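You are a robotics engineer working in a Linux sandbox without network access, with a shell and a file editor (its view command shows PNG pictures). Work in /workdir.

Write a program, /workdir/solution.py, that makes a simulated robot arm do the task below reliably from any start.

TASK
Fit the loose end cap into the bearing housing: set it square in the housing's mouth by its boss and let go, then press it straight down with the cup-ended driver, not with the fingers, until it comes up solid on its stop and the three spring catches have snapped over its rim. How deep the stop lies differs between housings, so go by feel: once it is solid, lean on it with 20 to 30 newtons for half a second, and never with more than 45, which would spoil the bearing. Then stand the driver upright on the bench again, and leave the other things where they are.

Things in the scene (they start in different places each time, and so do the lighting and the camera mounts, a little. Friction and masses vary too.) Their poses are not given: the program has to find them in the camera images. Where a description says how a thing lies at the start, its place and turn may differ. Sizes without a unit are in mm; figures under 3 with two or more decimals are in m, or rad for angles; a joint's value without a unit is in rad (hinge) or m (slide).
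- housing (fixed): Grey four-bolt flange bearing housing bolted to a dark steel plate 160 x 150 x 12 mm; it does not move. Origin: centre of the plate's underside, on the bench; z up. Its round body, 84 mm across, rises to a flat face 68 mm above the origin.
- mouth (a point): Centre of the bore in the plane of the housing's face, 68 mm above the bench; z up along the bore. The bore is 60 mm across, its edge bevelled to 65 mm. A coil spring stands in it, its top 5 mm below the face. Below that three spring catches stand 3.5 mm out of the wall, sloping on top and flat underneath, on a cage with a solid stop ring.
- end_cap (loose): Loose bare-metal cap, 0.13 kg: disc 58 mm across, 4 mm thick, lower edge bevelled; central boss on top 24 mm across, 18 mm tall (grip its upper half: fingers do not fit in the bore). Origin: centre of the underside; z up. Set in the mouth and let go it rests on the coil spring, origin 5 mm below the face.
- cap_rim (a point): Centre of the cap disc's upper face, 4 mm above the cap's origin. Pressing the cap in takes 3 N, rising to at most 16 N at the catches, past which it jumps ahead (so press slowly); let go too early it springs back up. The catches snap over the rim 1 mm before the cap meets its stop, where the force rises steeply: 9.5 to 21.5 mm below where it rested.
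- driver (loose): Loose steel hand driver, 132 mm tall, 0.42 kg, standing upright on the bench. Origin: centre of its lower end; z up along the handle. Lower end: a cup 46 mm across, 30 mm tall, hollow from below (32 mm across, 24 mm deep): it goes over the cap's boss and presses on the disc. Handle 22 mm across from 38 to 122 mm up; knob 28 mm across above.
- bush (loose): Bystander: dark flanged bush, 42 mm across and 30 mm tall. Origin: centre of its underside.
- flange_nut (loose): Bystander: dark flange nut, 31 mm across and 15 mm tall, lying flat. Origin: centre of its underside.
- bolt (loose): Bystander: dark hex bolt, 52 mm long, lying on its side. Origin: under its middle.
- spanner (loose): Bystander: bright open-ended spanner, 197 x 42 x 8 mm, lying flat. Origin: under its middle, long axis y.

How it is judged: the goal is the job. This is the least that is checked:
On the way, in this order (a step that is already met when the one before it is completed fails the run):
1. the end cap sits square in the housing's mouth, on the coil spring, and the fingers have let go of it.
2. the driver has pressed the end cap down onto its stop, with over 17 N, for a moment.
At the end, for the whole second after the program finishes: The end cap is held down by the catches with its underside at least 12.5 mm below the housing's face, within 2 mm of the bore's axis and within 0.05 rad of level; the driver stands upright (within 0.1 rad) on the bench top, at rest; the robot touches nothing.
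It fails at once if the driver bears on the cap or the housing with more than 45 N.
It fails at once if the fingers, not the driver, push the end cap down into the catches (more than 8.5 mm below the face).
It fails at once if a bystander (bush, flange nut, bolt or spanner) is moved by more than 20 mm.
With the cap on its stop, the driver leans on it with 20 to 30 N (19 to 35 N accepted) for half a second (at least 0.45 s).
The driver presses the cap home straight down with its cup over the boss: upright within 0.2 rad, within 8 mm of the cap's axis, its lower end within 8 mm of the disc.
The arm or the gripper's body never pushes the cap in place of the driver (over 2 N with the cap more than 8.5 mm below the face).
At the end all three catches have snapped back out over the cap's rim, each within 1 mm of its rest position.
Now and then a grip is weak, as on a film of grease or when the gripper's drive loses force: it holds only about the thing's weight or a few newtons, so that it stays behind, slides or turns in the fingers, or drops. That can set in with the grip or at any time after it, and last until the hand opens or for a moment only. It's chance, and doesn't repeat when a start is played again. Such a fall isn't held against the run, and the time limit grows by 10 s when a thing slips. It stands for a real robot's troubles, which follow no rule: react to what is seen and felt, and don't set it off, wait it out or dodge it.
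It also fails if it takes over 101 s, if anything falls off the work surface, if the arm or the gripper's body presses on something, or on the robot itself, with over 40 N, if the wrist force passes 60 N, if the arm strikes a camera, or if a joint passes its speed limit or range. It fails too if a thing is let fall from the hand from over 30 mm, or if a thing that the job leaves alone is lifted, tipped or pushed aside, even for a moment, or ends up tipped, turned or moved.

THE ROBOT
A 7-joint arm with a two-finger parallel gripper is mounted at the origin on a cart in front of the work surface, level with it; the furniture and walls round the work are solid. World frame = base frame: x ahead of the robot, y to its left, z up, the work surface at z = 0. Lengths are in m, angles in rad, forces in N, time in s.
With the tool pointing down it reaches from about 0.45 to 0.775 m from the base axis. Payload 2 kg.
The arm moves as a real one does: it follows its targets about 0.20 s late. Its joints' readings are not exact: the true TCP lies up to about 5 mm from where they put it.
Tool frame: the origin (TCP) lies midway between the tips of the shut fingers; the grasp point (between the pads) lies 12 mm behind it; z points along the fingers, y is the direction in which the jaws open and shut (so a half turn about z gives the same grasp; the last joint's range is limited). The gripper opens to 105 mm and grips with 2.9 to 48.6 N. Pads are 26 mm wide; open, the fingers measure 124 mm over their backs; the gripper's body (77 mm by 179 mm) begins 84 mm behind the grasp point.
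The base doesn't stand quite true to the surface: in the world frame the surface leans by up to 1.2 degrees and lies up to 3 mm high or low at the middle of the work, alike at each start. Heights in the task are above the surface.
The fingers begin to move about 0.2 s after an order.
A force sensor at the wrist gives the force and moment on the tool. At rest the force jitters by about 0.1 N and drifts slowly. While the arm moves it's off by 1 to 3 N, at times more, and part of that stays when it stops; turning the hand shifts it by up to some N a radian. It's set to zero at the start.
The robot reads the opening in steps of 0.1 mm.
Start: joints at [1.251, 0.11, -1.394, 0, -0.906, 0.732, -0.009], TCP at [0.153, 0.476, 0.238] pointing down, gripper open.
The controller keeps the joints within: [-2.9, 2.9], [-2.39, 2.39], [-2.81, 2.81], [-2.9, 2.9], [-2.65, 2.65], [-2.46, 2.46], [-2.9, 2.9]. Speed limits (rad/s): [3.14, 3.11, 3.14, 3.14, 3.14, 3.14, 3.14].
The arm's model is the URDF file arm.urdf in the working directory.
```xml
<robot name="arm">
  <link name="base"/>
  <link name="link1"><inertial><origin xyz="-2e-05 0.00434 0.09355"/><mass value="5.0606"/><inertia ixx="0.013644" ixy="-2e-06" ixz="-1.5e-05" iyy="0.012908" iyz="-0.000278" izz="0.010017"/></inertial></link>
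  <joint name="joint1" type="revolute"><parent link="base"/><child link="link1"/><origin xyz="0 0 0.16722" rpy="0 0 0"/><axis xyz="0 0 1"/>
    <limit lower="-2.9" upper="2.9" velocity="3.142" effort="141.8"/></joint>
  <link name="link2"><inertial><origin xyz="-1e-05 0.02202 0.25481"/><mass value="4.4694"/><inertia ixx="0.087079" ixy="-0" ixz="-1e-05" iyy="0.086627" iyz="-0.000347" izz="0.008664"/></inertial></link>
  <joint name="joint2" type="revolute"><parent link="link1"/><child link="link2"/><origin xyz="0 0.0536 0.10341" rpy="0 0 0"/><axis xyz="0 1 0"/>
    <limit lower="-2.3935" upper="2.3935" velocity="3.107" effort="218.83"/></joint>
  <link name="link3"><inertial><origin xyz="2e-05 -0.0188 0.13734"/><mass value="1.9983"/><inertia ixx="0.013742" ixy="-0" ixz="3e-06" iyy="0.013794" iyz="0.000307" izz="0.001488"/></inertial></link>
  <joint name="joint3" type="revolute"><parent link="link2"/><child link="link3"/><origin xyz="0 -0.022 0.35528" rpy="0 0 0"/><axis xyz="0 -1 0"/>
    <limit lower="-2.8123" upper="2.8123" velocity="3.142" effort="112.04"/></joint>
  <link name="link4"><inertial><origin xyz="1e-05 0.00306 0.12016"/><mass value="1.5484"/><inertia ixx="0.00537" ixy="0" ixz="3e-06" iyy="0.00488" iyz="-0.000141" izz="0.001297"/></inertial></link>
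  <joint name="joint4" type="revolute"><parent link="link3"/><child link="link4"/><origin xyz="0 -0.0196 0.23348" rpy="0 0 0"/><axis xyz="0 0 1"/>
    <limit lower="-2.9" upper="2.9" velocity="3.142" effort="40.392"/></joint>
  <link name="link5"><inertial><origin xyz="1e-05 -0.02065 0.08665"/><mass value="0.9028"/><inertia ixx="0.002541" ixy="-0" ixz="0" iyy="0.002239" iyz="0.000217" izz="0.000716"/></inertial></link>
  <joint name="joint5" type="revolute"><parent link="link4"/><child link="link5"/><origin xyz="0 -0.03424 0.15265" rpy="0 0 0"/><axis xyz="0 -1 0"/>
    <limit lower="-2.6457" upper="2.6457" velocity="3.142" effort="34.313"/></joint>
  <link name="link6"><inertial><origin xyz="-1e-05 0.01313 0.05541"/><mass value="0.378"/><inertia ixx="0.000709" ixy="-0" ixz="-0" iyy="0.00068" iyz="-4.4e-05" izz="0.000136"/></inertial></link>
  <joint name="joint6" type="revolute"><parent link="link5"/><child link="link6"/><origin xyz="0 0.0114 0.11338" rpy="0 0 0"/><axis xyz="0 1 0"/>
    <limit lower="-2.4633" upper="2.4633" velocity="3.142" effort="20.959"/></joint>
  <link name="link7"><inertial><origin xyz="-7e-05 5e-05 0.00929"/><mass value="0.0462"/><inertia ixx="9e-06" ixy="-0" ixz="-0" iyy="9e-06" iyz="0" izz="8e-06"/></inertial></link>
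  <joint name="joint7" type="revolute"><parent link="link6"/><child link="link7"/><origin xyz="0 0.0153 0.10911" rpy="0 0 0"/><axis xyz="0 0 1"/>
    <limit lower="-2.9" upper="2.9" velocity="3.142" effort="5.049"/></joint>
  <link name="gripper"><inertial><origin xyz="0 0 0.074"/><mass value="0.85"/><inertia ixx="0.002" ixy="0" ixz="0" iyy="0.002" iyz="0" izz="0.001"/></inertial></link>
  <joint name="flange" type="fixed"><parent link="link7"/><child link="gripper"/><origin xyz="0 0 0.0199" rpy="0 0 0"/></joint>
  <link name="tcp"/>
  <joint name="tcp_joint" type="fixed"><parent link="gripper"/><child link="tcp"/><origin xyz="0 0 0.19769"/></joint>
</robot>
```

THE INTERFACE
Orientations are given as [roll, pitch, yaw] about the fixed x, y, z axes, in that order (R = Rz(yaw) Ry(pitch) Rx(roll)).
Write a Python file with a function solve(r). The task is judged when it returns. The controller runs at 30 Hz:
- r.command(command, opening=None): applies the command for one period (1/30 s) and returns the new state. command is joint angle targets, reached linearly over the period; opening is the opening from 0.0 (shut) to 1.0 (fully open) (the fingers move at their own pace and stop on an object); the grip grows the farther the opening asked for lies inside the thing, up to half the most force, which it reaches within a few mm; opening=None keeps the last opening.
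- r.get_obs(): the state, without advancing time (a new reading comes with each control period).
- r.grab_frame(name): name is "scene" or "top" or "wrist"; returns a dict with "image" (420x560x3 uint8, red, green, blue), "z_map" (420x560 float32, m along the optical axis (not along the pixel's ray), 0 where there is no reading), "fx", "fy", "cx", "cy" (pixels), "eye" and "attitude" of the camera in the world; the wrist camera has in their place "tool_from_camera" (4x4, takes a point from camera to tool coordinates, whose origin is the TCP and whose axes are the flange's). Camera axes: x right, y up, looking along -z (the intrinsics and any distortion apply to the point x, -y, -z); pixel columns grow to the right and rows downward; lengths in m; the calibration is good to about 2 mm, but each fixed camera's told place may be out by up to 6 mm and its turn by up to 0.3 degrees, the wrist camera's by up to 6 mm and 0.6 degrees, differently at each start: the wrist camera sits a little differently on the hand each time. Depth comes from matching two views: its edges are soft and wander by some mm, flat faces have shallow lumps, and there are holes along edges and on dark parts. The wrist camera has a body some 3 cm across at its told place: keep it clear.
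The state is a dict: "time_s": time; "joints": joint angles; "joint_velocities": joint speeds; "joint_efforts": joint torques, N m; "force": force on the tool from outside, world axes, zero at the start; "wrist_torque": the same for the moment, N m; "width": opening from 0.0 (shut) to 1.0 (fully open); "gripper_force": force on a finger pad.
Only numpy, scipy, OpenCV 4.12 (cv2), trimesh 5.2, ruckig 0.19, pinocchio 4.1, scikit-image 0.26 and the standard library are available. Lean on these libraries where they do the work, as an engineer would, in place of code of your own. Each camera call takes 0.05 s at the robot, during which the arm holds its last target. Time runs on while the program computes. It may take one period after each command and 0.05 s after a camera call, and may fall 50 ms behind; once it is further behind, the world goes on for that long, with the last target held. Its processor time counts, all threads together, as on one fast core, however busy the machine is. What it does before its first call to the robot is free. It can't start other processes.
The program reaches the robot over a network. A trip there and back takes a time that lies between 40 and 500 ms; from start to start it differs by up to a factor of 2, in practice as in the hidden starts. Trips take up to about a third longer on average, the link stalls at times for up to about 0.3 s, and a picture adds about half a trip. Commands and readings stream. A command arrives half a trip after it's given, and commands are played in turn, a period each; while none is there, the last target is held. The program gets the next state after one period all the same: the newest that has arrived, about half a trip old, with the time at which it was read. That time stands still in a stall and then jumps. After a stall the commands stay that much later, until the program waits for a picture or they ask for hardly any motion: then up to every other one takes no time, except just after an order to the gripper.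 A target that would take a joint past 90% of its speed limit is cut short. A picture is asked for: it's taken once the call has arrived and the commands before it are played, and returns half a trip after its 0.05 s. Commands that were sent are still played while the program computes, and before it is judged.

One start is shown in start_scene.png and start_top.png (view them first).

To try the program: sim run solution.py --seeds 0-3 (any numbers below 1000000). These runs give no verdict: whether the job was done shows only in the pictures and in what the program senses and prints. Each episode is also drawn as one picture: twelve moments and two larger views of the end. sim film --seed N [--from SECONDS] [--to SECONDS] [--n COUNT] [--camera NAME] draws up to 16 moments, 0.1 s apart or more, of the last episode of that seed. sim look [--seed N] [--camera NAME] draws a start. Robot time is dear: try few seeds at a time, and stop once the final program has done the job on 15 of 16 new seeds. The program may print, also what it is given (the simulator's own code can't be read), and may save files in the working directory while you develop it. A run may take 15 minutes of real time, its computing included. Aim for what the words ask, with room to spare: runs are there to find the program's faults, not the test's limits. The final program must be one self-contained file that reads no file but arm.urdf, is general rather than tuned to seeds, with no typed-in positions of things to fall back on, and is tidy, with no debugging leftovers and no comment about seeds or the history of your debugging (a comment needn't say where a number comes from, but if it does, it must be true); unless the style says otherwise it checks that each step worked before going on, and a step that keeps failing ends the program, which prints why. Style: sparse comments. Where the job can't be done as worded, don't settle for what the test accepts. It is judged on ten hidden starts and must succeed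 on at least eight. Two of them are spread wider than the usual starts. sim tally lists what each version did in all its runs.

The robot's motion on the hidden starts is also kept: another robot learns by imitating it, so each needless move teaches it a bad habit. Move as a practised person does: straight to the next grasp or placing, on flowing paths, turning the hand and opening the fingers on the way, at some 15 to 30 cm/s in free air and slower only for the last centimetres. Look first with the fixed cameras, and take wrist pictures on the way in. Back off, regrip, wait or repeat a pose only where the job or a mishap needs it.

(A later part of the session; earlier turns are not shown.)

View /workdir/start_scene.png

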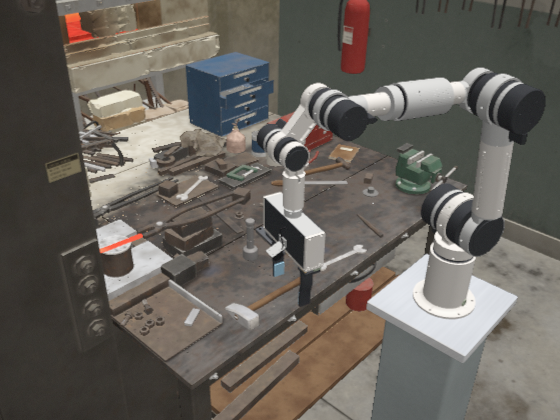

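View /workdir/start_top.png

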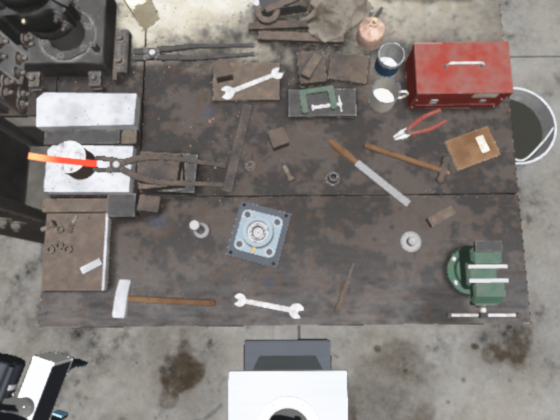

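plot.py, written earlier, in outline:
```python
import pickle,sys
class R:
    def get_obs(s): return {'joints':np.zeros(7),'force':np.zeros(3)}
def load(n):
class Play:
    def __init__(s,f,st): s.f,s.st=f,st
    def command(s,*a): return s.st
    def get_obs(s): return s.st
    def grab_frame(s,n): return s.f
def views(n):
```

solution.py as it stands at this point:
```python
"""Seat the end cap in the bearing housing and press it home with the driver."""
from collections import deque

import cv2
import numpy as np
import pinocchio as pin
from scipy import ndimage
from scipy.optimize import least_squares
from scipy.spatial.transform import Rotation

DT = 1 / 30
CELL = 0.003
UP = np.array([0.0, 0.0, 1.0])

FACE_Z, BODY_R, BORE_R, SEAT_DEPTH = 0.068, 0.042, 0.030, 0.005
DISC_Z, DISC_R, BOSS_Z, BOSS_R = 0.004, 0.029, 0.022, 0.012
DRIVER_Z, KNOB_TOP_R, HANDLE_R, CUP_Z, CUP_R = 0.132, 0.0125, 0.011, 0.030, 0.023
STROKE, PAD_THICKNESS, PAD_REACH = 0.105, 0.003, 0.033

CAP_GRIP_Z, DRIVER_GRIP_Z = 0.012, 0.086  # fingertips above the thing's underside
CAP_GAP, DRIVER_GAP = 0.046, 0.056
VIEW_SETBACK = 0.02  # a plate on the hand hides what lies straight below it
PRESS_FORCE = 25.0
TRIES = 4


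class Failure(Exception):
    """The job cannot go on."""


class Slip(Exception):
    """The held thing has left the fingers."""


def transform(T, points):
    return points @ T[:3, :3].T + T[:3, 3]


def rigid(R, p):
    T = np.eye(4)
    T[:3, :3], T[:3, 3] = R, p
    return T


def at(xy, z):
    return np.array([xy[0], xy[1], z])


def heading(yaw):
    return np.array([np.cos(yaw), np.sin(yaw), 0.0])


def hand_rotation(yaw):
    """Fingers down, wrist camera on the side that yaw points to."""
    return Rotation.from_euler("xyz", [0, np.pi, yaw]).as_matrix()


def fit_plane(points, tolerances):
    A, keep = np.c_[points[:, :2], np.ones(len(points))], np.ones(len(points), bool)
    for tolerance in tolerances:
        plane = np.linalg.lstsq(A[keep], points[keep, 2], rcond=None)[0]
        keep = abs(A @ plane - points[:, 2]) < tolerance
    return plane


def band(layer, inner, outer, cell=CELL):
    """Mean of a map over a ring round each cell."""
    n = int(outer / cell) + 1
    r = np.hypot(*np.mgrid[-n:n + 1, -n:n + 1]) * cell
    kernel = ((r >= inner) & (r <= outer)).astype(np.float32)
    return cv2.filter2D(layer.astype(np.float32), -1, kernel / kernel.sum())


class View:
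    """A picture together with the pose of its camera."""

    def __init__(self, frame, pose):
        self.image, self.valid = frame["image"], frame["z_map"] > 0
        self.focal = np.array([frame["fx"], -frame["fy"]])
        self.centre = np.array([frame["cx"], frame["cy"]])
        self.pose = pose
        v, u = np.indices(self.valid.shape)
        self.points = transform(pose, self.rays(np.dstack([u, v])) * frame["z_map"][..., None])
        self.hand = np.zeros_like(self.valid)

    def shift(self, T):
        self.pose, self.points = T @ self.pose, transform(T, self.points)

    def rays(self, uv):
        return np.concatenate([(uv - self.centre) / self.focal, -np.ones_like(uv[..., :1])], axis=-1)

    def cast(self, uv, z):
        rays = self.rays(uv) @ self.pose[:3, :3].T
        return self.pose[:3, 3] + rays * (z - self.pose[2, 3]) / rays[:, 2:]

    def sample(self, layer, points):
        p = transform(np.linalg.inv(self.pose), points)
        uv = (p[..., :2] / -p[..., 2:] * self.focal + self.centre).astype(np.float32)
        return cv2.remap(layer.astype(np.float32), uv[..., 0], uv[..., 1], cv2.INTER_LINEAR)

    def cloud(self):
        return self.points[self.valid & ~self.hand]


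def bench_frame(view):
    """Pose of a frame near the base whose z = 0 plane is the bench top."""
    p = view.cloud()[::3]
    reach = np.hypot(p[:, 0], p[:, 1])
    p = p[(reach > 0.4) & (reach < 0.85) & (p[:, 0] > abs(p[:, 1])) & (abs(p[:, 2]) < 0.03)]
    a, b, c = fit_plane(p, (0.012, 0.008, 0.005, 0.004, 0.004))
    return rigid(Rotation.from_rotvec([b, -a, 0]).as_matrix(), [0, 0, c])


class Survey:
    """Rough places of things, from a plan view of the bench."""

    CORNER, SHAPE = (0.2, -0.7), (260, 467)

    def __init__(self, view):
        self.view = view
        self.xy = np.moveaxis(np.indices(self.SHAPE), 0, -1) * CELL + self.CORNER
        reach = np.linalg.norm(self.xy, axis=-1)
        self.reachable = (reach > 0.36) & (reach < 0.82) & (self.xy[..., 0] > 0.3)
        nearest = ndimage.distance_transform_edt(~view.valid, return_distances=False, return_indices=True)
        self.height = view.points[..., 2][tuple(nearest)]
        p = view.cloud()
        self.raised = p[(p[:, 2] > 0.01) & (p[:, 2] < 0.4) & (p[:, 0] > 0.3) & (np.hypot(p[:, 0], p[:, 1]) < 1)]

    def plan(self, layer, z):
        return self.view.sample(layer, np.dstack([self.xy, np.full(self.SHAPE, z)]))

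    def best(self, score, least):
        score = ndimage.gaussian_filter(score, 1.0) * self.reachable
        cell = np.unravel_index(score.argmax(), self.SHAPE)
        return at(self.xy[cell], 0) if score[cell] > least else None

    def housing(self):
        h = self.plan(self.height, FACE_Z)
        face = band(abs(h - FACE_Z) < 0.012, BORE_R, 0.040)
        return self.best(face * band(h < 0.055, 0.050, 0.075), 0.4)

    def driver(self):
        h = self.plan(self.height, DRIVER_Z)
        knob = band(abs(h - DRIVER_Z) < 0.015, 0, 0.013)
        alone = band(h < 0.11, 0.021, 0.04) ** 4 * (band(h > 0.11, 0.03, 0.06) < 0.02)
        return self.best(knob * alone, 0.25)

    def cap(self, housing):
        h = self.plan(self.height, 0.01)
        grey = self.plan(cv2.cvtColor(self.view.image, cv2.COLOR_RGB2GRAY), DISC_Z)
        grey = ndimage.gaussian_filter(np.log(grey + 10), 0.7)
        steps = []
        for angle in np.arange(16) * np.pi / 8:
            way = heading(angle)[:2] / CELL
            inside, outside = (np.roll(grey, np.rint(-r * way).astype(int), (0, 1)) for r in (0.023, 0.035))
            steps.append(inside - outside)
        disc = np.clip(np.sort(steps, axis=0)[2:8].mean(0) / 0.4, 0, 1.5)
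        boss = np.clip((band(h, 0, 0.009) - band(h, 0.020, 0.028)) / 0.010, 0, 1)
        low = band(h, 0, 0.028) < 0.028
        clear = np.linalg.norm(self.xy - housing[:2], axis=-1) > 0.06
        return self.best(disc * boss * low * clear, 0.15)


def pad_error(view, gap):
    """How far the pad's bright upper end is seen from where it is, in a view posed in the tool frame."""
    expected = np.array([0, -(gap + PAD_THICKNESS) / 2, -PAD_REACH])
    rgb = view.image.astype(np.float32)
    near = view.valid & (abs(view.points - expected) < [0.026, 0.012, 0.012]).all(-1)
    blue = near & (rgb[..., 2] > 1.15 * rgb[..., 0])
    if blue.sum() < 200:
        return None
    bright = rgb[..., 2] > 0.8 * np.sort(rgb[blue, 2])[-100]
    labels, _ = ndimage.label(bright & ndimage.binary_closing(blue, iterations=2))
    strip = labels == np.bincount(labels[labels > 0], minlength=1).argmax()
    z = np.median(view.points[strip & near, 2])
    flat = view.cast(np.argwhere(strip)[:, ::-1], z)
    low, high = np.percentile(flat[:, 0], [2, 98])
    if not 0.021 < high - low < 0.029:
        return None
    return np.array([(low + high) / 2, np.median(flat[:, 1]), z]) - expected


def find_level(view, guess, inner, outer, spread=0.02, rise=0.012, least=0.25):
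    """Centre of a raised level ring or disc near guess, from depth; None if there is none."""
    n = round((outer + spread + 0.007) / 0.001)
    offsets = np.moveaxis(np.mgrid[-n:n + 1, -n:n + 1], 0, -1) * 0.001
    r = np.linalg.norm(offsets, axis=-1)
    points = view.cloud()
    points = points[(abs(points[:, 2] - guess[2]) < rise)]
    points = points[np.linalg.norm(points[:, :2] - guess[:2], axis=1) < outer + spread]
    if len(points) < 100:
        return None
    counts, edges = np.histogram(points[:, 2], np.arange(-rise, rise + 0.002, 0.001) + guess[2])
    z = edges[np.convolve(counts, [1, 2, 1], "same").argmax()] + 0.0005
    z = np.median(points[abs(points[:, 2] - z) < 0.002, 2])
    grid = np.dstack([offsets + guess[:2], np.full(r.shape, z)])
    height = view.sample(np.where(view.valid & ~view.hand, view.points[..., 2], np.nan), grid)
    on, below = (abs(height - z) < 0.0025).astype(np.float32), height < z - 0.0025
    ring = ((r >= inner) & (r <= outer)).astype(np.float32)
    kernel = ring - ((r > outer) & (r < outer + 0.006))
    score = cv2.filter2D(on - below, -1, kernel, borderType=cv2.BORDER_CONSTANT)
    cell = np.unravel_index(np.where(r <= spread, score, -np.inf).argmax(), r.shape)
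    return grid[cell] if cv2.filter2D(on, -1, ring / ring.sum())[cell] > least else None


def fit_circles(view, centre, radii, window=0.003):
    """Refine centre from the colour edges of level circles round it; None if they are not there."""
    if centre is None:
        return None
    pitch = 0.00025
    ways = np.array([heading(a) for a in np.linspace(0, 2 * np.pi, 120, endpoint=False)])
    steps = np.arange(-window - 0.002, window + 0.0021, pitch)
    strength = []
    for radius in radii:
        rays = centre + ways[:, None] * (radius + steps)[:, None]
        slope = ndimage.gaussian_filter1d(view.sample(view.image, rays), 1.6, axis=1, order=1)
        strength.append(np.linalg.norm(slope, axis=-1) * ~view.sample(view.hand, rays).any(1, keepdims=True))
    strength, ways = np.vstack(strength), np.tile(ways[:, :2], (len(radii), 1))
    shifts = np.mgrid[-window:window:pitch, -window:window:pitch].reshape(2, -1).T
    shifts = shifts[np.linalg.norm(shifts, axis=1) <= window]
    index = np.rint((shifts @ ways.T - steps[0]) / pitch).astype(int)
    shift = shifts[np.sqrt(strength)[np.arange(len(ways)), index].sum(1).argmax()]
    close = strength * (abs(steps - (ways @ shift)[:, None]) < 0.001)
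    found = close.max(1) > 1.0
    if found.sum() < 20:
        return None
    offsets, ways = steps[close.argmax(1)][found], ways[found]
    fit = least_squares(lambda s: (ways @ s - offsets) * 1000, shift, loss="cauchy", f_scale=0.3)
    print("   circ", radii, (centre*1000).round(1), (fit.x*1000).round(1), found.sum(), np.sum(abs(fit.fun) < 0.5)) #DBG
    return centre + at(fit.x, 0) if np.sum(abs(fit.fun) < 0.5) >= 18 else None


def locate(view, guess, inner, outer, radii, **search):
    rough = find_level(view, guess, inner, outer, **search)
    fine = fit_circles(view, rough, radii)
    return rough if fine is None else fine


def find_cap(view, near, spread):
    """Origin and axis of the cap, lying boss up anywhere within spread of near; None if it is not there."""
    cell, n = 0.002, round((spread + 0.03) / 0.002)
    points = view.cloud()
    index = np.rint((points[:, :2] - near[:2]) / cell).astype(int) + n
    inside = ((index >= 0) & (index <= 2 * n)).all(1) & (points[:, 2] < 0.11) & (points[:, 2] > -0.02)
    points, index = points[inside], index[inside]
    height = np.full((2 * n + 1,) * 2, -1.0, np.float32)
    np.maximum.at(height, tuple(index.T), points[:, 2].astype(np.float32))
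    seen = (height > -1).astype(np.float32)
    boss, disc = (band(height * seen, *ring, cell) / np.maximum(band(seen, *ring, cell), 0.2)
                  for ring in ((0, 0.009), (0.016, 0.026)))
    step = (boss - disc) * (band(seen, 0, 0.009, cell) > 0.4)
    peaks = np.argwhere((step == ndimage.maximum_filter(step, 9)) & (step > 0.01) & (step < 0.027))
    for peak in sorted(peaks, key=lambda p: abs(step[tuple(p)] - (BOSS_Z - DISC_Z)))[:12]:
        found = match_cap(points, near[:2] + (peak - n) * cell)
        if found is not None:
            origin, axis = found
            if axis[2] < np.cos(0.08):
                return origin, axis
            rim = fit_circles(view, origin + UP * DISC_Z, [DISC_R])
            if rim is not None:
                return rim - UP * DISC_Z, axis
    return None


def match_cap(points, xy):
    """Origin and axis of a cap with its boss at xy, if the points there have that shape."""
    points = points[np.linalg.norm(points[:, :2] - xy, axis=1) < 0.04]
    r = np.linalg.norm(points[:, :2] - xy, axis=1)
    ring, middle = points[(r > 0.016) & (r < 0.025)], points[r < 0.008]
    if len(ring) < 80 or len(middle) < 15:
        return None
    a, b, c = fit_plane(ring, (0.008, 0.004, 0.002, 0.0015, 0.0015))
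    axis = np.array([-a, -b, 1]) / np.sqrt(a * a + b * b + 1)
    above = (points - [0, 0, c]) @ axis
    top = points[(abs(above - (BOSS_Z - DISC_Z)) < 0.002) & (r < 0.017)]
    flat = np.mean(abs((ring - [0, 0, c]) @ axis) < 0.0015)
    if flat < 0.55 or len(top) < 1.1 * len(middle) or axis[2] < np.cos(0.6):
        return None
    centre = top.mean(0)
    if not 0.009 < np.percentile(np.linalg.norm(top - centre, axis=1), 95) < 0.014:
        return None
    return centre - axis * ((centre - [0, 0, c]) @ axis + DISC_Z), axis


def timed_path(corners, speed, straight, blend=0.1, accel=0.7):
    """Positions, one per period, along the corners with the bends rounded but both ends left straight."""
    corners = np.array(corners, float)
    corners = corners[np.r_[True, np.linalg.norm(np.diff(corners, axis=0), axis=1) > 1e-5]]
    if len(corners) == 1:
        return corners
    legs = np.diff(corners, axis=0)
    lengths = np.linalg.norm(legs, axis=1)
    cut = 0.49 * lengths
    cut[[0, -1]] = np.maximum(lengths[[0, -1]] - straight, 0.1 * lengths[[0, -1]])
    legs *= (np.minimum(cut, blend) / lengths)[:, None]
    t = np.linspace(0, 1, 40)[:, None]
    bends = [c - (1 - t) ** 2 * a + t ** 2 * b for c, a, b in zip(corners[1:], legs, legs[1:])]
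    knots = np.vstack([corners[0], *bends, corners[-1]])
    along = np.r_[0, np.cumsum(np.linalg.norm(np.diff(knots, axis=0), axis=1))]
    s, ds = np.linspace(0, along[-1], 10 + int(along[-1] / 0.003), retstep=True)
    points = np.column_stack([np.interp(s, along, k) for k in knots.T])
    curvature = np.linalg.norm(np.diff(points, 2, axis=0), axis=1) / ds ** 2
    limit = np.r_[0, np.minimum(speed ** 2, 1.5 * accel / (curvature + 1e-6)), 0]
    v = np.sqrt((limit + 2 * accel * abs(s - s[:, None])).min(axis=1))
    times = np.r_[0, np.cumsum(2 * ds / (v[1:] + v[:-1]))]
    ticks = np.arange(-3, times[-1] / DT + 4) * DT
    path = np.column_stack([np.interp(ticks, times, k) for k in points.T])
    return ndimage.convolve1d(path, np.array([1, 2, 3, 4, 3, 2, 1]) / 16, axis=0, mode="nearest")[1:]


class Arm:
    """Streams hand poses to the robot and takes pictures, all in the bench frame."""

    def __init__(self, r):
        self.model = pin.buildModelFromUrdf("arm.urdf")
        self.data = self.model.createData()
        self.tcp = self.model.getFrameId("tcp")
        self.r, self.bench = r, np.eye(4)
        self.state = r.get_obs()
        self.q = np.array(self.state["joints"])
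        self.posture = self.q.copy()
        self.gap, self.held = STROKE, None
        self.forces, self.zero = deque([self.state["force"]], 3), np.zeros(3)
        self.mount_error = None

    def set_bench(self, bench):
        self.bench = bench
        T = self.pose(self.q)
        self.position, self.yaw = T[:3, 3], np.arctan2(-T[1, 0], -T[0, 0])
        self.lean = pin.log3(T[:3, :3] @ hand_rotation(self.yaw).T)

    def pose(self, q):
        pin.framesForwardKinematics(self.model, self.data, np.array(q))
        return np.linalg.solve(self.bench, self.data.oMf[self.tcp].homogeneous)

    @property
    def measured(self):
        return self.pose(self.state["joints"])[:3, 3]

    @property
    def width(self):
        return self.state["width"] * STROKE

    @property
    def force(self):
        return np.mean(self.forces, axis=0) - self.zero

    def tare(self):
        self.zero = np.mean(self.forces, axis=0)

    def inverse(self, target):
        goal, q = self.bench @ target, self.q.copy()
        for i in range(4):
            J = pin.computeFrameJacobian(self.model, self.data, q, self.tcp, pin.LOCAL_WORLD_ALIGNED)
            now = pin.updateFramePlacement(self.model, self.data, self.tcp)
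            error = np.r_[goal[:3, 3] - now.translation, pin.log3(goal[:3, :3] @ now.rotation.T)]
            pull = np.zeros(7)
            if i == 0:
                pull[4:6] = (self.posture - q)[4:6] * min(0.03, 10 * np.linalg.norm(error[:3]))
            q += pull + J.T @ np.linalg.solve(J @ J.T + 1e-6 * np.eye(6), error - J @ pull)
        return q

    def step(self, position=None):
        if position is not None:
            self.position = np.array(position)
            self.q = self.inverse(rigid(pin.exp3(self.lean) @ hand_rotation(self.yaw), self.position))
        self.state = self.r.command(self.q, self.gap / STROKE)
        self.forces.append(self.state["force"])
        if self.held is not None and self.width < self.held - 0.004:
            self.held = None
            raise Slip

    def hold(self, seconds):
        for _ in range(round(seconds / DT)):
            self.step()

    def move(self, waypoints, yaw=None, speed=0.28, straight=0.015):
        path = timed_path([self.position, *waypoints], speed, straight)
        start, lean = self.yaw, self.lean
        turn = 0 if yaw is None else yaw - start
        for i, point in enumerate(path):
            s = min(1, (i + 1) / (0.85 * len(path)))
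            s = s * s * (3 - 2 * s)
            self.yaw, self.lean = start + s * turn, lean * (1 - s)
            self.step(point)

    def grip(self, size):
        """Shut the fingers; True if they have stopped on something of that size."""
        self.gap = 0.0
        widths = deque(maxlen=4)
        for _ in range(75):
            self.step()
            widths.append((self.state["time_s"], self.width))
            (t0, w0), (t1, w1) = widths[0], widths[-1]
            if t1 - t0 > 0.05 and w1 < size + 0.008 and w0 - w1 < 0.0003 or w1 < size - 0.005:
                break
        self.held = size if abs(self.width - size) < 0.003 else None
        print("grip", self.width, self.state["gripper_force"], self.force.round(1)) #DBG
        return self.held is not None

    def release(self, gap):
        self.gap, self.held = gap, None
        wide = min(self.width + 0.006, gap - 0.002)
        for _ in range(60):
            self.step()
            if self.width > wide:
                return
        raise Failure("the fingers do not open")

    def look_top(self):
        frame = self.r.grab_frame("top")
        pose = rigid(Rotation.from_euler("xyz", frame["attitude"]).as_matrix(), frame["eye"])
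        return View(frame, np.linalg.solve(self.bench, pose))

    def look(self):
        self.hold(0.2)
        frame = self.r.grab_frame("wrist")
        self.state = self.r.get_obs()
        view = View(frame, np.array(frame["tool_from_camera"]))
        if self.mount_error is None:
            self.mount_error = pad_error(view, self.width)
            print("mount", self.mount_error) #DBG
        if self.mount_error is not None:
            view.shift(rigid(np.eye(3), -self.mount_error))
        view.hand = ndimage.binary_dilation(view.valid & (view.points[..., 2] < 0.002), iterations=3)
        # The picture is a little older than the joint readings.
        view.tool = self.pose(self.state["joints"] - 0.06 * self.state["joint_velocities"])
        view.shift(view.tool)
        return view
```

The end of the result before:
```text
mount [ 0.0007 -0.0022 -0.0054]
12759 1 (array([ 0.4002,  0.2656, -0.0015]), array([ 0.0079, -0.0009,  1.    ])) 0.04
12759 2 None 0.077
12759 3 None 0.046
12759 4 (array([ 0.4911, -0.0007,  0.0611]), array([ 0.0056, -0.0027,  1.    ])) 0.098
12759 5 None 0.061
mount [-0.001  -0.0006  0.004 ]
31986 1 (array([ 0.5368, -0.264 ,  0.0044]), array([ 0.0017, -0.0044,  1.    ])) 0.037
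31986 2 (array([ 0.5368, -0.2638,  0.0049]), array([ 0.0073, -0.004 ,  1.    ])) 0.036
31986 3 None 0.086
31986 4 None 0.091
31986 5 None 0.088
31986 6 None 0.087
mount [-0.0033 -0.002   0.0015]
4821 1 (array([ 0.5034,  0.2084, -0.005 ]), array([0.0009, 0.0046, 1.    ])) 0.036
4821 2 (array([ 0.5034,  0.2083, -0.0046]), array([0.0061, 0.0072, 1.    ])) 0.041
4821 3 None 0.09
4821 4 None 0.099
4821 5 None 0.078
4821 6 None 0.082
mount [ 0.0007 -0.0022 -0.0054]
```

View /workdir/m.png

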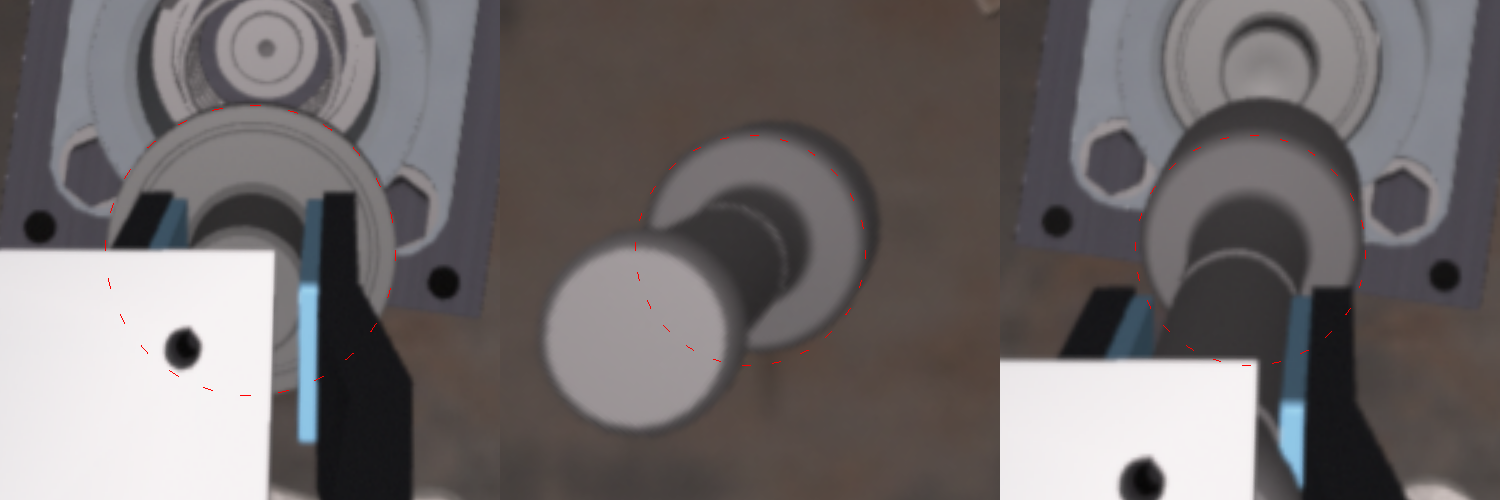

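```bash
cd /workdir; python - <<'E'
s=open('solution.py').read()
s=s.replace('''DRIVER_Z, KNOB_TOP_R, HANDLE_R, CUP_Z, CUP_R = 0.132, 0.0125, 0.011, 0.030, 0.023''','''DRIVER_Z, KNOB_TOP_R, HANDLE_R, CUP_Z, CUP_TOP_R = 0.132, 0.0125, 0.011, 0.030, 0.0215
LEAST_TRAVEL, MOST_TRAVEL = 0.0095, 0.0215''').replace('0.004, 0.029, 0.022','0.004, 0.0288, 0.022').replace('PRESS_FORCE = 25.0\n','')
a=s.index('def timed_path(');b=s.index('class Arm:')
s=s[:a]+'''def find_driver(view, near, spread):
    """Origin of the standing driver, found by its knob within spread of near; None if it is not there."""
    reach = np.linalg.norm(view.points[..., :2] - near[:2], axis=-1)
    tall = view.valid & ~view.hand & (view.points[..., 2] > 0.115) & (reach < spread + 0.04)
    labels, _ = ndimage.label(tall)
    for label in np.flatnonzero(np.bincount(labels[tall], minlength=1) > 150):
        points = view.points[labels == label]
        z = np.percentile(points[:, 2], 75)
        top = points[abs(points[:, 2] - z) < 0.002]
        centre = np.median(top, axis=0)
        if 0.008 < np.percentile(np.linalg.norm(top - centre, axis=1), 95) < 0.017 and len(top) > 0.4 * len(points):
            knob = locate(view, centre, 0, KNOB_TOP_R, [KNOB_TOP_R], spread=0.008, rise=0.005)
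            if knob is not None and np.linalg.norm(knob[:2] - near[:2]) < spread:
                return knob - UP * DRIVER_Z
    return None


def rounded(corners, straight, blend=0.1):
    """Evenly spaced points along the corners, with the bends rounded but both ends left straight."""
    corners = np.array(corners, float)
    corners = corners[np.r_[True, np.linalg.norm(np.diff(corners, axis=0), axis=1) > 1e-5]]
    if len(corners) == 1:
        return corners
    legs = np.diff(corners, axis=0)
    lengths = np.linalg.norm(legs, axis=1)
    cut = 0.49 * lengths
    cut[[0, -1]] = np.maximum(lengths[[0, -1]] - straight, 0.1 * lengths[[0, -1]])
    legs *= (np.minimum(cut, blend) / lengths)[:, None]
    t = np.linspace(0, 1, 40)[:, None]
    bends = [c - (1 - t) ** 2 * a + t ** 2 * b for c, a, b in zip(corners[1:], legs, legs[1:])]
    knots = np.vstack([corners[0], *bends, corners[-1]])
    along = np.r_[0, np.cumsum(np.linalg.norm(np.diff(knots, axis=0), axis=1))]
    s = np.linspace(0, along[-1], 10 + int(along[-1] / 0.003))
    return np.column_stack([np.interp(s, along, k) for k in knots.T])


def timed(points, speed, accel=0.7):
    """Positions, one per period, along evenly spaced points; slower in bends and near the ends."""
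    if len(points) == 1:
        return points
    ds = np.linalg.norm(np.diff(points, axis=0), axis=1).mean()
    s = np.arange(len(points)) * ds
    curvature = np.linalg.norm(np.diff(points, 2, axis=0), axis=1) / ds ** 2
    limit = np.minimum(speed, 0.05 + 4 * np.minimum(s, s[::-1])) ** 2
    limit = np.minimum(limit, np.r_[0, 1.5 * accel / (curvature + 1e-6), 0])
    v = np.sqrt((limit + 2 * accel * abs(s - s[:, None])).min(axis=1))
    times = np.r_[0, np.cumsum(2 * ds / (v[1:] + v[:-1]))]
    ticks = np.arange(-2, times[-1] / DT + 3) * DT
    path = np.column_stack([np.interp(ticks, times, k) for k in points.T])
    return ndimage.convolve1d(path, np.array([1, 2, 3, 2, 1]) / 9, axis=0, mode="nearest")[1:]


'''+s[b:]
a=s.index('    def move(self');b=s.index('    def grip(self')
s=s[:a]+'''    def move(self, waypoints, yaw=None, lean=(0, 0, 0), speed=0.28, straight=0.015):
        """Follow the waypoints, turning the hand on the way; returns the heights and upward forces felt."""
        path = timed(rounded([self.position, *waypoints], straight), speed)
        start = np.r_[self.lean, self.yaw]
        turn = np.r_[lean, self.yaw if yaw is None else yaw] - start
        count = max(len(path), int(np.linalg.norm(turn) / (0.9 * DT)))
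        felt = []
        for i in range(1, count + 1):
            s = min(1, i / (0.85 * count))
            attitude = start + turn * s * s * (3 - 2 * s)
            self.lean, self.yaw = attitude[:3], attitude[3]
            self.step([np.interp(i / count * len(path) - 1, np.arange(len(path)), k) for k in path.T])
            felt.append((self.measured[2], self.state["force"][2] - self.zero[2]))
        return np.array(felt)

    def creep(self, speed):
        """One period straight down, or none at all while the readings are stalled."""
        self.step(self.position - UP * speed * DT if self.stale < 2 else None)

'''+s[b:]
s=s.replace('''        self.state = self.r.command(self.q, self.gap / STROKE)
''','''        before = self.time
        self.state = self.r.command(self.q, self.gap / STROKE)
        self.stale = self.stale + 1 if self.time == before else 0
''').replace('self.mount_error = None\n\n','self.mount_error, self.stale = None, 0\n\n').replace('''    @property
    def width(self''','''    @property
    def time(self):
        return self.state["time_s"]

    @property
    def width(self''').replace('(self.state["time_s"], self.width)','(self.time, self.width)')
s=s.replace('''        self.state = self.r.get_obs()
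        view = View''','''        self.state = self.r.get_obs()
        self.forces.append(self.state["force"])
        view = View''')
s+='''

class Job:
    def __init__(self, r):
        self.arm = arm = Arm(r)
        view = arm.look_top()
        arm.set_bench(bench_frame(view))
        view.shift(np.linalg.inv(arm.bench))
        self.parking = arm.position.copy(), arm.yaw
        for _ in range(TRIES):
            survey = Survey(view)
            housing, self.driver = survey.housing(), survey.driver()
            self.cap = None if housing is None else survey.cap(housing)
            if self.cap is not None and self.driver is not None:
                break
            view = arm.look_top()
        else:
            raise Failure("the top camera does not show the housing, the end cap and the driver")
        print("top", housing, self.cap, self.driver) #DBG
        self.mouth, self.stand = at(housing, FACE_Z), self.driver
        points = survey.raised
        points = points[(distance(points, self.cap) > 0.035) & (distance(points, self.driver) > 0.05)]
        self.fixed = points[np.unique(np.rint(points / 0.008), axis=0, return_index=True)[1]]
        self.mouth_yaw = azimuth(self.mouth)

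    def obstacles(self):
        points = [self.fixed, self.mouth + UP * (BOSS_Z - SEAT_DEPTH)]
        if self.driver is not None:
            points.append(self.driver + np.outer(np.linspace(0, DRIVER_Z, 12), UP))
        return np.vstack(points)

    def free_yaw(self, grasp, gap):
        """The yaw nearest to the arm's own direction that keeps the hand clear of things round the grasp."""
        points = self.obstacles()
        points = points[(distance(points, grasp) > 0.02) & (distance(points, grasp) < 0.16)] - grasp
        boxes = np.array([[[-0.013, -gap / 2 - 0.017, 0], [0.013, gap / 2 + 0.017, 1]],  # fingers
                          [[-0.04, -0.095, 0.088], [0.056, 0.095, 1]],  # body
                          [[0.06, -0.04, 0.15], [0.105, 0.04, 1]]])  # camera

        def cost(turn):
            local = Rotation.from_euler("z", -azimuth(grasp) - turn).apply(points)[:, None]
            room = np.linalg.norm(local - np.clip(local, boxes[:, 0], boxes[:, 1]), axis=-1).min(initial=0.025)
            return abs(turn) - 200 * room

        return azimuth(grasp) + (min(np.linspace(-1.6, 1.6, 17), key=cost) if len(points) else 0)

    def travel(self, goal, yaw, hang=0.0, floor=0.0, straight=0.015, lean=(0, 0, 0)):
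        """Go to goal on the lowest arc, no lower than floor, that clears everything by a margin."""
        start, points = self.arm.position, self.obstacles()
        points = points[distance(points, (start + goal) / 2) < distance(start, goal) / 2 + 0.12]
        lowest = max(goal[2], floor)
        for z in lowest + np.arange(0, 0.16, 0.015):
            corners = [at(start, max(z, start[2])), at(goal, z), goal]
            path = rounded([start, *corners], straight)[::4]
            path = path[(distance(path, start) > 0.035) & (distance(path, goal) > 0.035)]
            apart, above = cdist(path[:, :2], points[:, :2]), path[:, 2:] - points[:, 2] - 0.015
            if not ((apart < 0.05) & (above < hang) | (apart < 0.115) & (above < -0.088)).any():
                break
        print("travel", round(self.arm.time,2), start.round(3), goal.round(3), round(z,3), round(yaw-azimuth(goal),2)) #DBG
        return self.arm.move(corners, yaw, lean, straight=straight)

    def view_from(self, point, yaw, **route):
        self.travel(point - VIEW_SETBACK * heading(yaw), yaw, **route)
        return self.arm.look()

    def search(self, find, name):
        """Look for a lost thing with the wrist camera: from above the hand's place, then along the bench."""
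        here = self.arm.position
        for spot in (here, self.mouth, (self.mouth + here) / 2 + 0.2 * heading(np.pi / 2),
                     (self.mouth + here) / 2 - 0.2 * heading(np.pi / 2)):
            yaw = azimuth(spot)
            found = find(self.view_from(at(spot - 0.04 * heading(yaw), 0.25), yaw), spot, 0.3)
            if found is not None:
                return found
        raise Failure(f"the {name} is lost, or lies so that it cannot be gripped")

    def is_seated(self, origin, axis):
        return (distance(origin, self.mouth) < 0.004 and axis[2] > np.cos(0.06)
                and origin[2] < self.mouth[2] - SEAT_DEPTH + 0.0025)

    def pick_cap(self):
        """Take the cap by its boss; False if it turns out to be in its seat already."""
        arm = self.arm
        for _ in range(TRIES):
            arm.gap = CAP_GAP
            if self.cap is None:
                self.cap = self.search(find_cap, "end cap")[0]
            yaw = self.free_yaw(self.cap + UP * CAP_GRIP_Z, CAP_GAP)
            found = find_cap(self.view_from(self.cap + UP * 0.07, yaw), self.cap, 0.04)
            print("cap", found) #DBG
            if found is None:
                self.cap = None
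                continue
            self.cap, axis = found
            if self.is_seated(self.cap, axis):
                return False
            axis = axis if axis[2] < np.cos(0.08) else UP
            lean = np.cross(UP, axis) / np.sinc(np.arccos(axis[2]) / np.pi)
            arm.move([self.cap + axis * 0.045, self.cap + axis * CAP_GRIP_Z], lean=lean, speed=0.15)
            if arm.grip(2 * BOSS_R):
                return True
            arm.release(CAP_GAP)
        raise Failure("the end cap cannot be gripped")

    def measure_mouth(self, view):
        mouth = locate(view, self.mouth, BORE_R, BODY_R, [BORE_R, BODY_R])
        if mouth is not None:
            self.mouth = mouth
        return mouth is not None

    def insert_cap(self):
        """Carry the held cap to the mouth and lower it onto the spring."""
        arm = self.arm
        for _ in range(TRIES):
            view = self.view_from(self.mouth + UP * (0.035 + CAP_GRIP_Z), self.mouth_yaw, hang=CAP_GRIP_Z,
                                  floor=arm.position[2] + 0.03 * (arm.position[2] < self.mouth[2] + 0.035))
            hand = view.tool[:3, 3]
            rim = locate(view, hand - UP * (CAP_GRIP_Z - DISC_Z), BOSS_R, DISC_R, [DISC_R],
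                         spread=0.01, rise=0.009, least=0.08)
            if rim is None or not self.measure_mouth(view):
                continue
            level = self.mouth + hand - (rim - UP * DISC_Z)
            print("mouth", self.mouth.round(4), "off", (rim - UP * DISC_Z - hand).round(4)) #DBG
            arm.tare()
            arm.move([level + UP * 0.022, level + UP * 0.003], speed=0.1, straight=0.008)
            while arm.position[2] > level[2] - SEAT_DEPTH - 0.0004 and arm.force[2] < 6:
                arm.creep(0.01)
            for _ in range(20):
                arm.step()
                if arm.measured[2] < level[2] - SEAT_DEPTH + 0.0015:
                    print("seated", len(arm.r.log), (arm.measured - level).round(4), arm.force.round(1)) #DBG
                    return
            print("blocked", (arm.measured - level).round(4), arm.force.round(1)) #DBG
        raise Failure("the end cap does not go into the mouth")

    def seat_cap(self):
        for _ in range(TRIES):
            try:
                if self.pick_cap():
                    self.insert_cap()
                    self.arm.release(CAP_GAP)
                return
            except Slip:
                print("The end cap slipped out of the fingers.")
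                self.arm.release(CAP_GAP)
                if distance(self.arm.measured, self.cap) > 0.02:
                    self.cap = None
        raise Failure("the end cap keeps slipping out of the fingers")

    def pick_driver(self):
        arm = self.arm
        for _ in range(TRIES):
            if self.driver is None:
                self.driver = self.search(find_driver, "driver")
            yaw = self.free_yaw(self.driver + UP * DRIVER_GRIP_Z, DRIVER_GAP)
            arm.gap = DRIVER_GAP
            view = self.view_from(self.driver + UP * (DRIVER_Z + 0.035), yaw)
            self.driver = find_driver(view, self.driver, 0.04)
            print("driver", self.driver) #DBG
            if self.driver is None:
                continue
            if distance(self.driver, self.stand) < 0.04:
                self.stand = self.driver
            arm.move([self.driver + UP * (DRIVER_Z + 0.005), self.driver + UP * DRIVER_GRIP_Z], speed=0.18)
            if arm.grip(2 * HANDLE_R):
                self.driver = None
                return
            arm.release(DRIVER_GAP)
        raise Failure("the driver cannot be gripped")

    def aim_driver(self):
        """Bring the cup over the cap. Gives the cap's place and the hand's at their meeting; None if it is not seated."""
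        arm = self.arm
        for _ in range(TRIES):
            view = self.view_from(self.mouth + UP * (0.048 + DRIVER_GRIP_Z), self.mouth_yaw, hang=DRIVER_GRIP_Z,
                                  straight=0.025)
            hand = view.tool[:3, 3]
            cup = locate(view, hand - UP * (DRIVER_GRIP_Z - CUP_Z - 0.008), HANDLE_R, CUP_TOP_R, [CUP_TOP_R],
                         spread=0.015, rise=0.02, least=0.08)
            if cup is None or not self.measure_mouth(view):
                continue
            found = find_cap(view, self.mouth, 0.03)
            print("aim", self.mouth.round(4), found, (cup - UP * CUP_Z - hand).round(4)) #DBG
            if found is None or not self.is_seated(*found):
                return None
            return found[0], at(self.mouth, found[0][2] + DISC_Z) + hand - (cup - UP * CUP_Z)
        raise Failure("the cup and the mouth are not to be seen together")

    def lean_on_cap(self, careful, deepest):
        """Press on until the force has been right for half a second; False if the hand gets to deepest first."""
        arm, since = self.arm, None
        end = arm.time + 25
        while since is None or arm.time - since < 0.5:
            force = arm.force[2]
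            if arm.time > end:
                raise Failure("the pressing force does not settle")
            if force > 30.5:
                since = None
                arm.creep(-0.003)
            elif force > (23 if since is None else 21.5):
                since = arm.time if since is None else since
                arm.step()
            elif arm.measured[2] < deepest:
                return False
            else:
                since = None
                fastest = 0.006 if arm.position[2] > careful else 0.0035
                gain = 0.0003 if arm.position[2] > careful else 0.00017
                arm.creep(np.clip(gain * (26 - force), 0.0009, fastest))
        print("leaned", len(arm.r.log), round(arm.time,2), arm.force.round(1)) #DBG
        return True

    def press(self, touch):
        """Press the cap home from the hand's place at first touch; False if it is solid too early."""
        arm = self.arm
        arm.tare()
        arm.move([touch + UP * 0.036, touch + UP * 0.001], speed=0.1, straight=0.024)
        careful, deepest = touch[2] - LEAST_TRAVEL + 0.002, touch[2] - MOST_TRAVEL - 0.003
        for _ in range(TRIES):
            if self.lean_on_cap(careful, deepest):
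                print("travel mm", (touch[2] - arm.measured[2]) * 1000) #DBG
                return arm.measured[2] < careful
            print("The driver slides in the fingers: gripping it anew.")
            arm.release(0.036)
            arm.move([at(touch, touch[2] - MOST_TRAVEL)])
            if not arm.grip(2 * HANDLE_R):
                raise Slip
            deepest = touch[2] - 2 * MOST_TRAVEL - 0.003
        raise Failure("the driver keeps sliding in the fingers")

    def carry_driver_back(self):
        """Take the driver to just above its place; False if the cap was felt to follow it up."""
        arm = self.arm
        stop = arm.measured[2]
        goal = self.stand + UP * DRIVER_GRIP_Z
        felt = self.travel(goal + UP * 0.005, self.free_yaw(goal, DRIVER_GAP), hang=DRIVER_GRIP_Z,
                           floor=self.mouth[2] + 0.035 + DRIVER_GRIP_Z, straight=0.04)
        rising = felt[:felt[:, 0].argmax() + 1]
        pushes = rising[(rising[:, 0] > stop + 0.0025) & (rising[:, 0] < stop + LEAST_TRAVEL), 1]
        print("pushes", pushes.round(1)) #DBG
        return len(pushes) == 0 or np.median(pushes) < 2.5

    def stand_driver(self):
        """Lower the driver by feel, let go, and see that it stands."""
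        arm = self.arm
        level = self.stand[2] + DRIVER_GRIP_Z
        arm.hold(0.15)
        while arm.force[2] < 3.5:
            if arm.position[2] < level - 0.05:
                raise Failure("the bench is not felt under the driver")
            arm.creep(0.007)
        print("stood", len(arm.r.log), round(arm.measured[2] - level, 4), arm.force.round(1)) #DBG
        arm.release(DRIVER_GAP)
        arm.move([at(arm.position, self.stand[2] + DRIVER_Z + 0.04)])
        self.driver = find_driver(arm.look(), self.stand, 0.04)
        print("final", self.driver) #DBG
        return self.driver is not None and abs(self.driver[2] - self.stand[2]) < 0.005

    def run(self):
        self.seat_cap()
        seated, home = True, False
        for _ in range(TRIES + 1):
            try:
                if not seated:
                    self.cap = self.mouth
                    self.seat_cap()
                if self.arm.held is None:
                    self.pick_driver()
                if not home:
                    aim = self.aim_driver()
                    seated = aim is not None
                    home = seated and self.press(aim[1])
                if not self.carry_driver_back() and home:
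                    home = False
                elif (home or not seated) and self.stand_driver() and home:
                    return
            except Slip:
                print("The driver slipped out of the fingers.")
                self.arm.release(DRIVER_GAP)
                self.driver = None
        raise Failure("the cap is not home or the driver does not stand, after repeated tries")


def solve(r):
    try:
        Job(r).run()
        print("The end cap is home and the driver stands on the bench.")
    except Failure as reason:
        print(f"Stopped: {reason}.")
'''
s=s.replace('''def heading(yaw)''','''def distance(a, b):
    """Distance in plan."""
    return np.linalg.norm(a[..., :2] - b[..., :2], axis=-1)


def azimuth(point):
    return np.arctan2(point[1], point[0])


def heading(yaw)''').replace('from scipy.spatial.transform','from scipy.spatial.distance import cdist\nfrom scipy.spatial.transform')
open('solution.py','w').write(s)
E
cat > t6.py <<'E'
from plot import *
V=views('12759')
print(find_driver(V[3],np.array([.49,-.36,0]),.04),find_driver(V[5],np.array([.49,-.36,0]),.3),find_driver(V[1],np.array([.49,.26,0]),.3))
for n in ('31986','4821'):
  for v in views(n)[1:]: print(find_driver(v,v.tool[:3,3],.3))
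E
python t6.py | grep -v circ;  cat solution.py rec.py > dev.py; sim run dev.py --seeds 1-3
```

```text
seed 1: ran (31.36 s, 0.38 s of it while the program computed)
  peaks (forces smoothed over 0.04 s; joint_speed as a share of its limit): {'wrist_N': 21.36, 'joint_speed': 0.28}
  printed:
    top [0.473 0.14  0.   ] [ 0.476 -0.31   0.   ] [0.458 0.323 0.   ]
    travel 0.0 [0.157 0.478 0.242] [ 0.459 -0.299  0.07 ] 0.07 0.0
    mount [ 0.00266407  0.00381115 -0.00202796]
       circ [0.0288] [ 477.  -315.4    6.6] [-0.2  0.8] 120 120
    cap (array([ 0.47670133, -0.31453848,  0.00255912]), array([ 0.00531425, -0.00344868,  0.99997993]))
    grip 0.02302852253280091 24.303817281033844 [-0.7  0.3  3.9]
    travel 6.06 [ 0.477 -0.315  0.015] [0.454 0.134 0.115] 0.115 -0.0
       circ [0.0288] [452.6 132.5 106.4] [0.9 0.5] 59 41
       circ [0.03, 0.042] [474.  135.   68.6] [-0.7  0.1] 177 126
    mouth [0.4733 0.1351 0.0686] off [-0.0001 -0.0005 -0.0127]
    seated 296 [ 0.0001 -0.0001 -0.0036] [-0.1 -0.1  0.2]
    travel 11.22 [0.473 0.136 0.076] [0.442 0.311 0.167] 0.167 0.0
       circ [0.0125] [454.9 316.9 132.2] [-1.4 -0.4] 120 87
    driver [4.53490392e-01 3.16479781e-01 1.53585182e-04]
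    grip 0.021425270964061608 24.29920831695199 [-0.7  0.2  3. ]
    travel 14.87 [0.453 0.316 0.086] [0.454 0.129 0.203] 0.203 0.01
       circ [0.0215] [454.3 128.  149.4] [0.3 2.1] 75 62
       circ [0.03, 0.042] [473.3 134.1  67.8] [-1.1  0.7] 200 148
       circ [0.0288] [475.  135.5  67.4] [1.  0.1] 109 60
    aim [0.4722 0.1349 0.0678] (array([0.47605636, 0.13565344, 0.06344896]), array([0.00568232, 0.00287   , 0.99997974])) [ 0.0003  0.0001 -0.0837]
    leaned 705 24.96 [-3.4  0.  24.8]
    travel mm 18.415084576262842
    travel 24.96 [0.472 0.135 0.13 ] [0.453 0.316 0.091] 0.189 0.0
    pushes [-1.3 -2.4 -1.6]
    stood 799 0.0005 [-0.9  0.4  5.2]
       circ [0.0125] [454.3 317.  132.4] [-1.6 -0.8] 120 83
    final [4.52730800e-01 3.16254694e-01 4.29764766e-04]
    The end cap is home and the driver stands on the bench.
    saved data/r_30041.pkl
seed 2: ran (28.72 s, 0.53 s of it while the program computed)
  peaks (forces smoothed over 0.04 s; joint_speed as a share of its limit): {'wrist_N': 20.39, 'joint_speed': 0.25}
  printed:
    top [0.512 0.08  0.   ] [ 0.536 -0.25   0.   ] [0.443 0.287 0.   ]
    travel 0.0 [0.158 0.478 0.239] [ 0.518 -0.242  0.07 ] 0.07 0.0
    mount [ 4.99801792e-03 -1.24319014e-03 -6.09178490e-05]
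       circ [0.0288] [ 527.7 -250.9    0.9] [-0.9  1. ] 120 120
    cap (array([ 0.52680169, -0.24992211, -0.00312038]), array([0.01207625, 0.00542521, 0.99991236]))
    grip 0.023174272675413575 24.301498874556273 [-0.5 -0.2  2.1]
    travel 6.13 [ 0.527 -0.25   0.009] [0.492 0.077 0.115] 0.115 0.0
       circ [0.0288] [492.9  76.3 107.6] [ 0.5 -0.7] 46 36
       circ [0.03, 0.042] [504.   77.   63.6] [-0.4  0. ] 159 125
    mouth [0.5036 0.077  0.0636] off [ 0.0005 -0.0007 -0.0124]
    seated 285 [ 0.0002  0.0004 -0.0036] [-0.2  0.3  0.3]
    travel 11.05 [0.503 0.078 0.07 ] [0.426 0.276 0.167] 0.167 0.0
       circ [0.0125] [437.6 288.7 127.3] [-1.4  0.3] 120 94
    driver [ 0.43620955  0.28897861 -0.00470297]
    grip 0.021425270964061608 24.295708313584328 [-0.3 -0.4  2.9]
    travel 14.93 [0.436 0.289 0.081] [0.484 0.074 0.198] 0.198 0.0
       circ [0.0215] [483.2  73.5 146.5] [0.1 0. ] 72 53
       circ [0.03, 0.042] [504.6  76.   63. ] [-1.9  0.8] 205 98
       circ [0.0288] [504.7  76.7  62.7] [-1.9 -0.3] 104 67
    aim [0.5028 0.0768 0.063 ] (array([0.50288741, 0.07635833, 0.05867498]), array([9.19549283e-04, 1.28872341e-02, 9.99916533e-01])) [ 0.0001 -0.001  -0.0835]
    leaned 608 22.09 [-5.4  0.7 24.5]
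    travel mm 8.282497872209582
    travel 22.09 [0.503 0.078 0.135] [0.436 0.289 0.086] 0.184 0.0
    pushes [-2.  -1.6]
    stood 706 0.0005 [-0.6  0.8  3.8]
       circ [0.0125] [437.3 289.2 128.7] [-1.9 -0.2] 120 97
    final [ 0.43543149  0.28900971 -0.00327979]
    The end cap is home and the driver stands on the bench.
    saved data/r_15802.pkl
seed 3: ran (32.1 s, 0.4 s of it while the program computed)
  peaks (forces smoothed over 0.04 s; joint_speed as a share of its limit): {'wrist_N': 20.87, 'joint_speed': 0.25}
  printed:
    top [ 0.593 -0.082  0.   ] [ 0.533 -0.229  0.   ] [0.5   0.338 0.   ]
    travel 0.0 [0.157 0.477 0.24 ] [ 0.513 -0.233  0.07 ] 0.07 0.62
    mount [ 0.00037959 -0.00061594 -0.00357716]
       circ [0.0288] [ 5.289e+02 -2.214e+02 -5.000e-01] [-0.9  0.4] 120 120
    cap (array([ 0.52799205, -0.22094801, -0.00445328]), array([ 0.01182914, -0.0131365 ,  0.99984374]))
    grip 0.023174272675413575 24.302553415764123 [-0.1 -0.2  1.6]
    travel 5.91 [ 0.528 -0.221  0.008] [ 0.573 -0.079  0.115] 0.115 0.0
       circ [0.0288] [573.1 -79.2 106.8] [-0.2  0.3] 49 40
       circ [0.03, 0.042] [591.  -77.   63.6] [-0.8 -0.2] 173 104
    mouth [ 0.5902 -0.0772  0.0636] off [-0.0002  0.0003 -0.0125]
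    seated 262 [ 0.0001  0.     -0.0037] [-0.1 -0.2  0.2]
    travel 9.99 [ 0.59  -0.077  0.07 ] [0.483 0.327 0.167] 0.167 0.0
       circ [0.0125] [496.9 347.2 128.8] [-1.2  0.4] 120 80
    driver [ 0.49569741  0.34754972 -0.00324817]
    grip 0.021571021106674273 24.300768077373505 [-0.1  0.4  2.8]
    travel 14.53 [0.496 0.348 0.083] [ 0.57  -0.074  0.198] 0.198 -0.01
       circ [0.0215] [569.6 -73.5 144.6] [0.7 0.7] 71 51
       circ [0.03, 0.042] [590.2 -78.2  62.3] [-0.3 -0.9] 204 113
       circ [0.0288] [591.6 -78.   62.1] [ 0.  -0.4] 108 66
    aim [ 0.5899 -0.0791  0.0623] (array([ 0.5916032 , -0.07845027,  0.0581327 ]), array([ 0.00628815, -0.0067953 ,  0.99995714])) [ 0.0007  0.0007 -0.0835]
    leaned 704 24.91 [-3.4  1.2 24.3]
    travel mm 15.108529768139284
    travel 24.91 [ 0.589 -0.08   0.127] [0.496 0.348 0.088] 0.183 0.0
    pushes [-0.5 -2.4 -1.1]
    stood 823 0.0004 [-0.6  0.1  3.6]
       circ [0.0125] [496.6 348.  129.7] [-1.7 -0.6] 103 69
    final [ 0.49483613  0.34735345 -0.00231634]
    The end cap is home and the driver stands on the bench.
    saved data/r_31140.pkl
seed 1 drawn, picture: /workdir/pics/film_9_1.png
seed 2 drawn, picture: /workdir/pics/film_9_2.png
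seed 3 drawn, picture: /workdir/pics/film_9_3.png
3 run
Traceback (most recent call last):
  File "/workdir/t6.py", line 2, in <module>
    V=views('12759')
  File "/workdir/plot.py", line 25, in views
    a.r=Play(f,st);out.append(a.look() if nm=='wrist' else a.look_top())
                              ~~~~~~^^
  File "<string>", line 467, in look
  File "<string>", line 417, in hold
  File "<string>", line 407, in step
  File "<string>", line 378, in time
KeyError: 'time_s'
```

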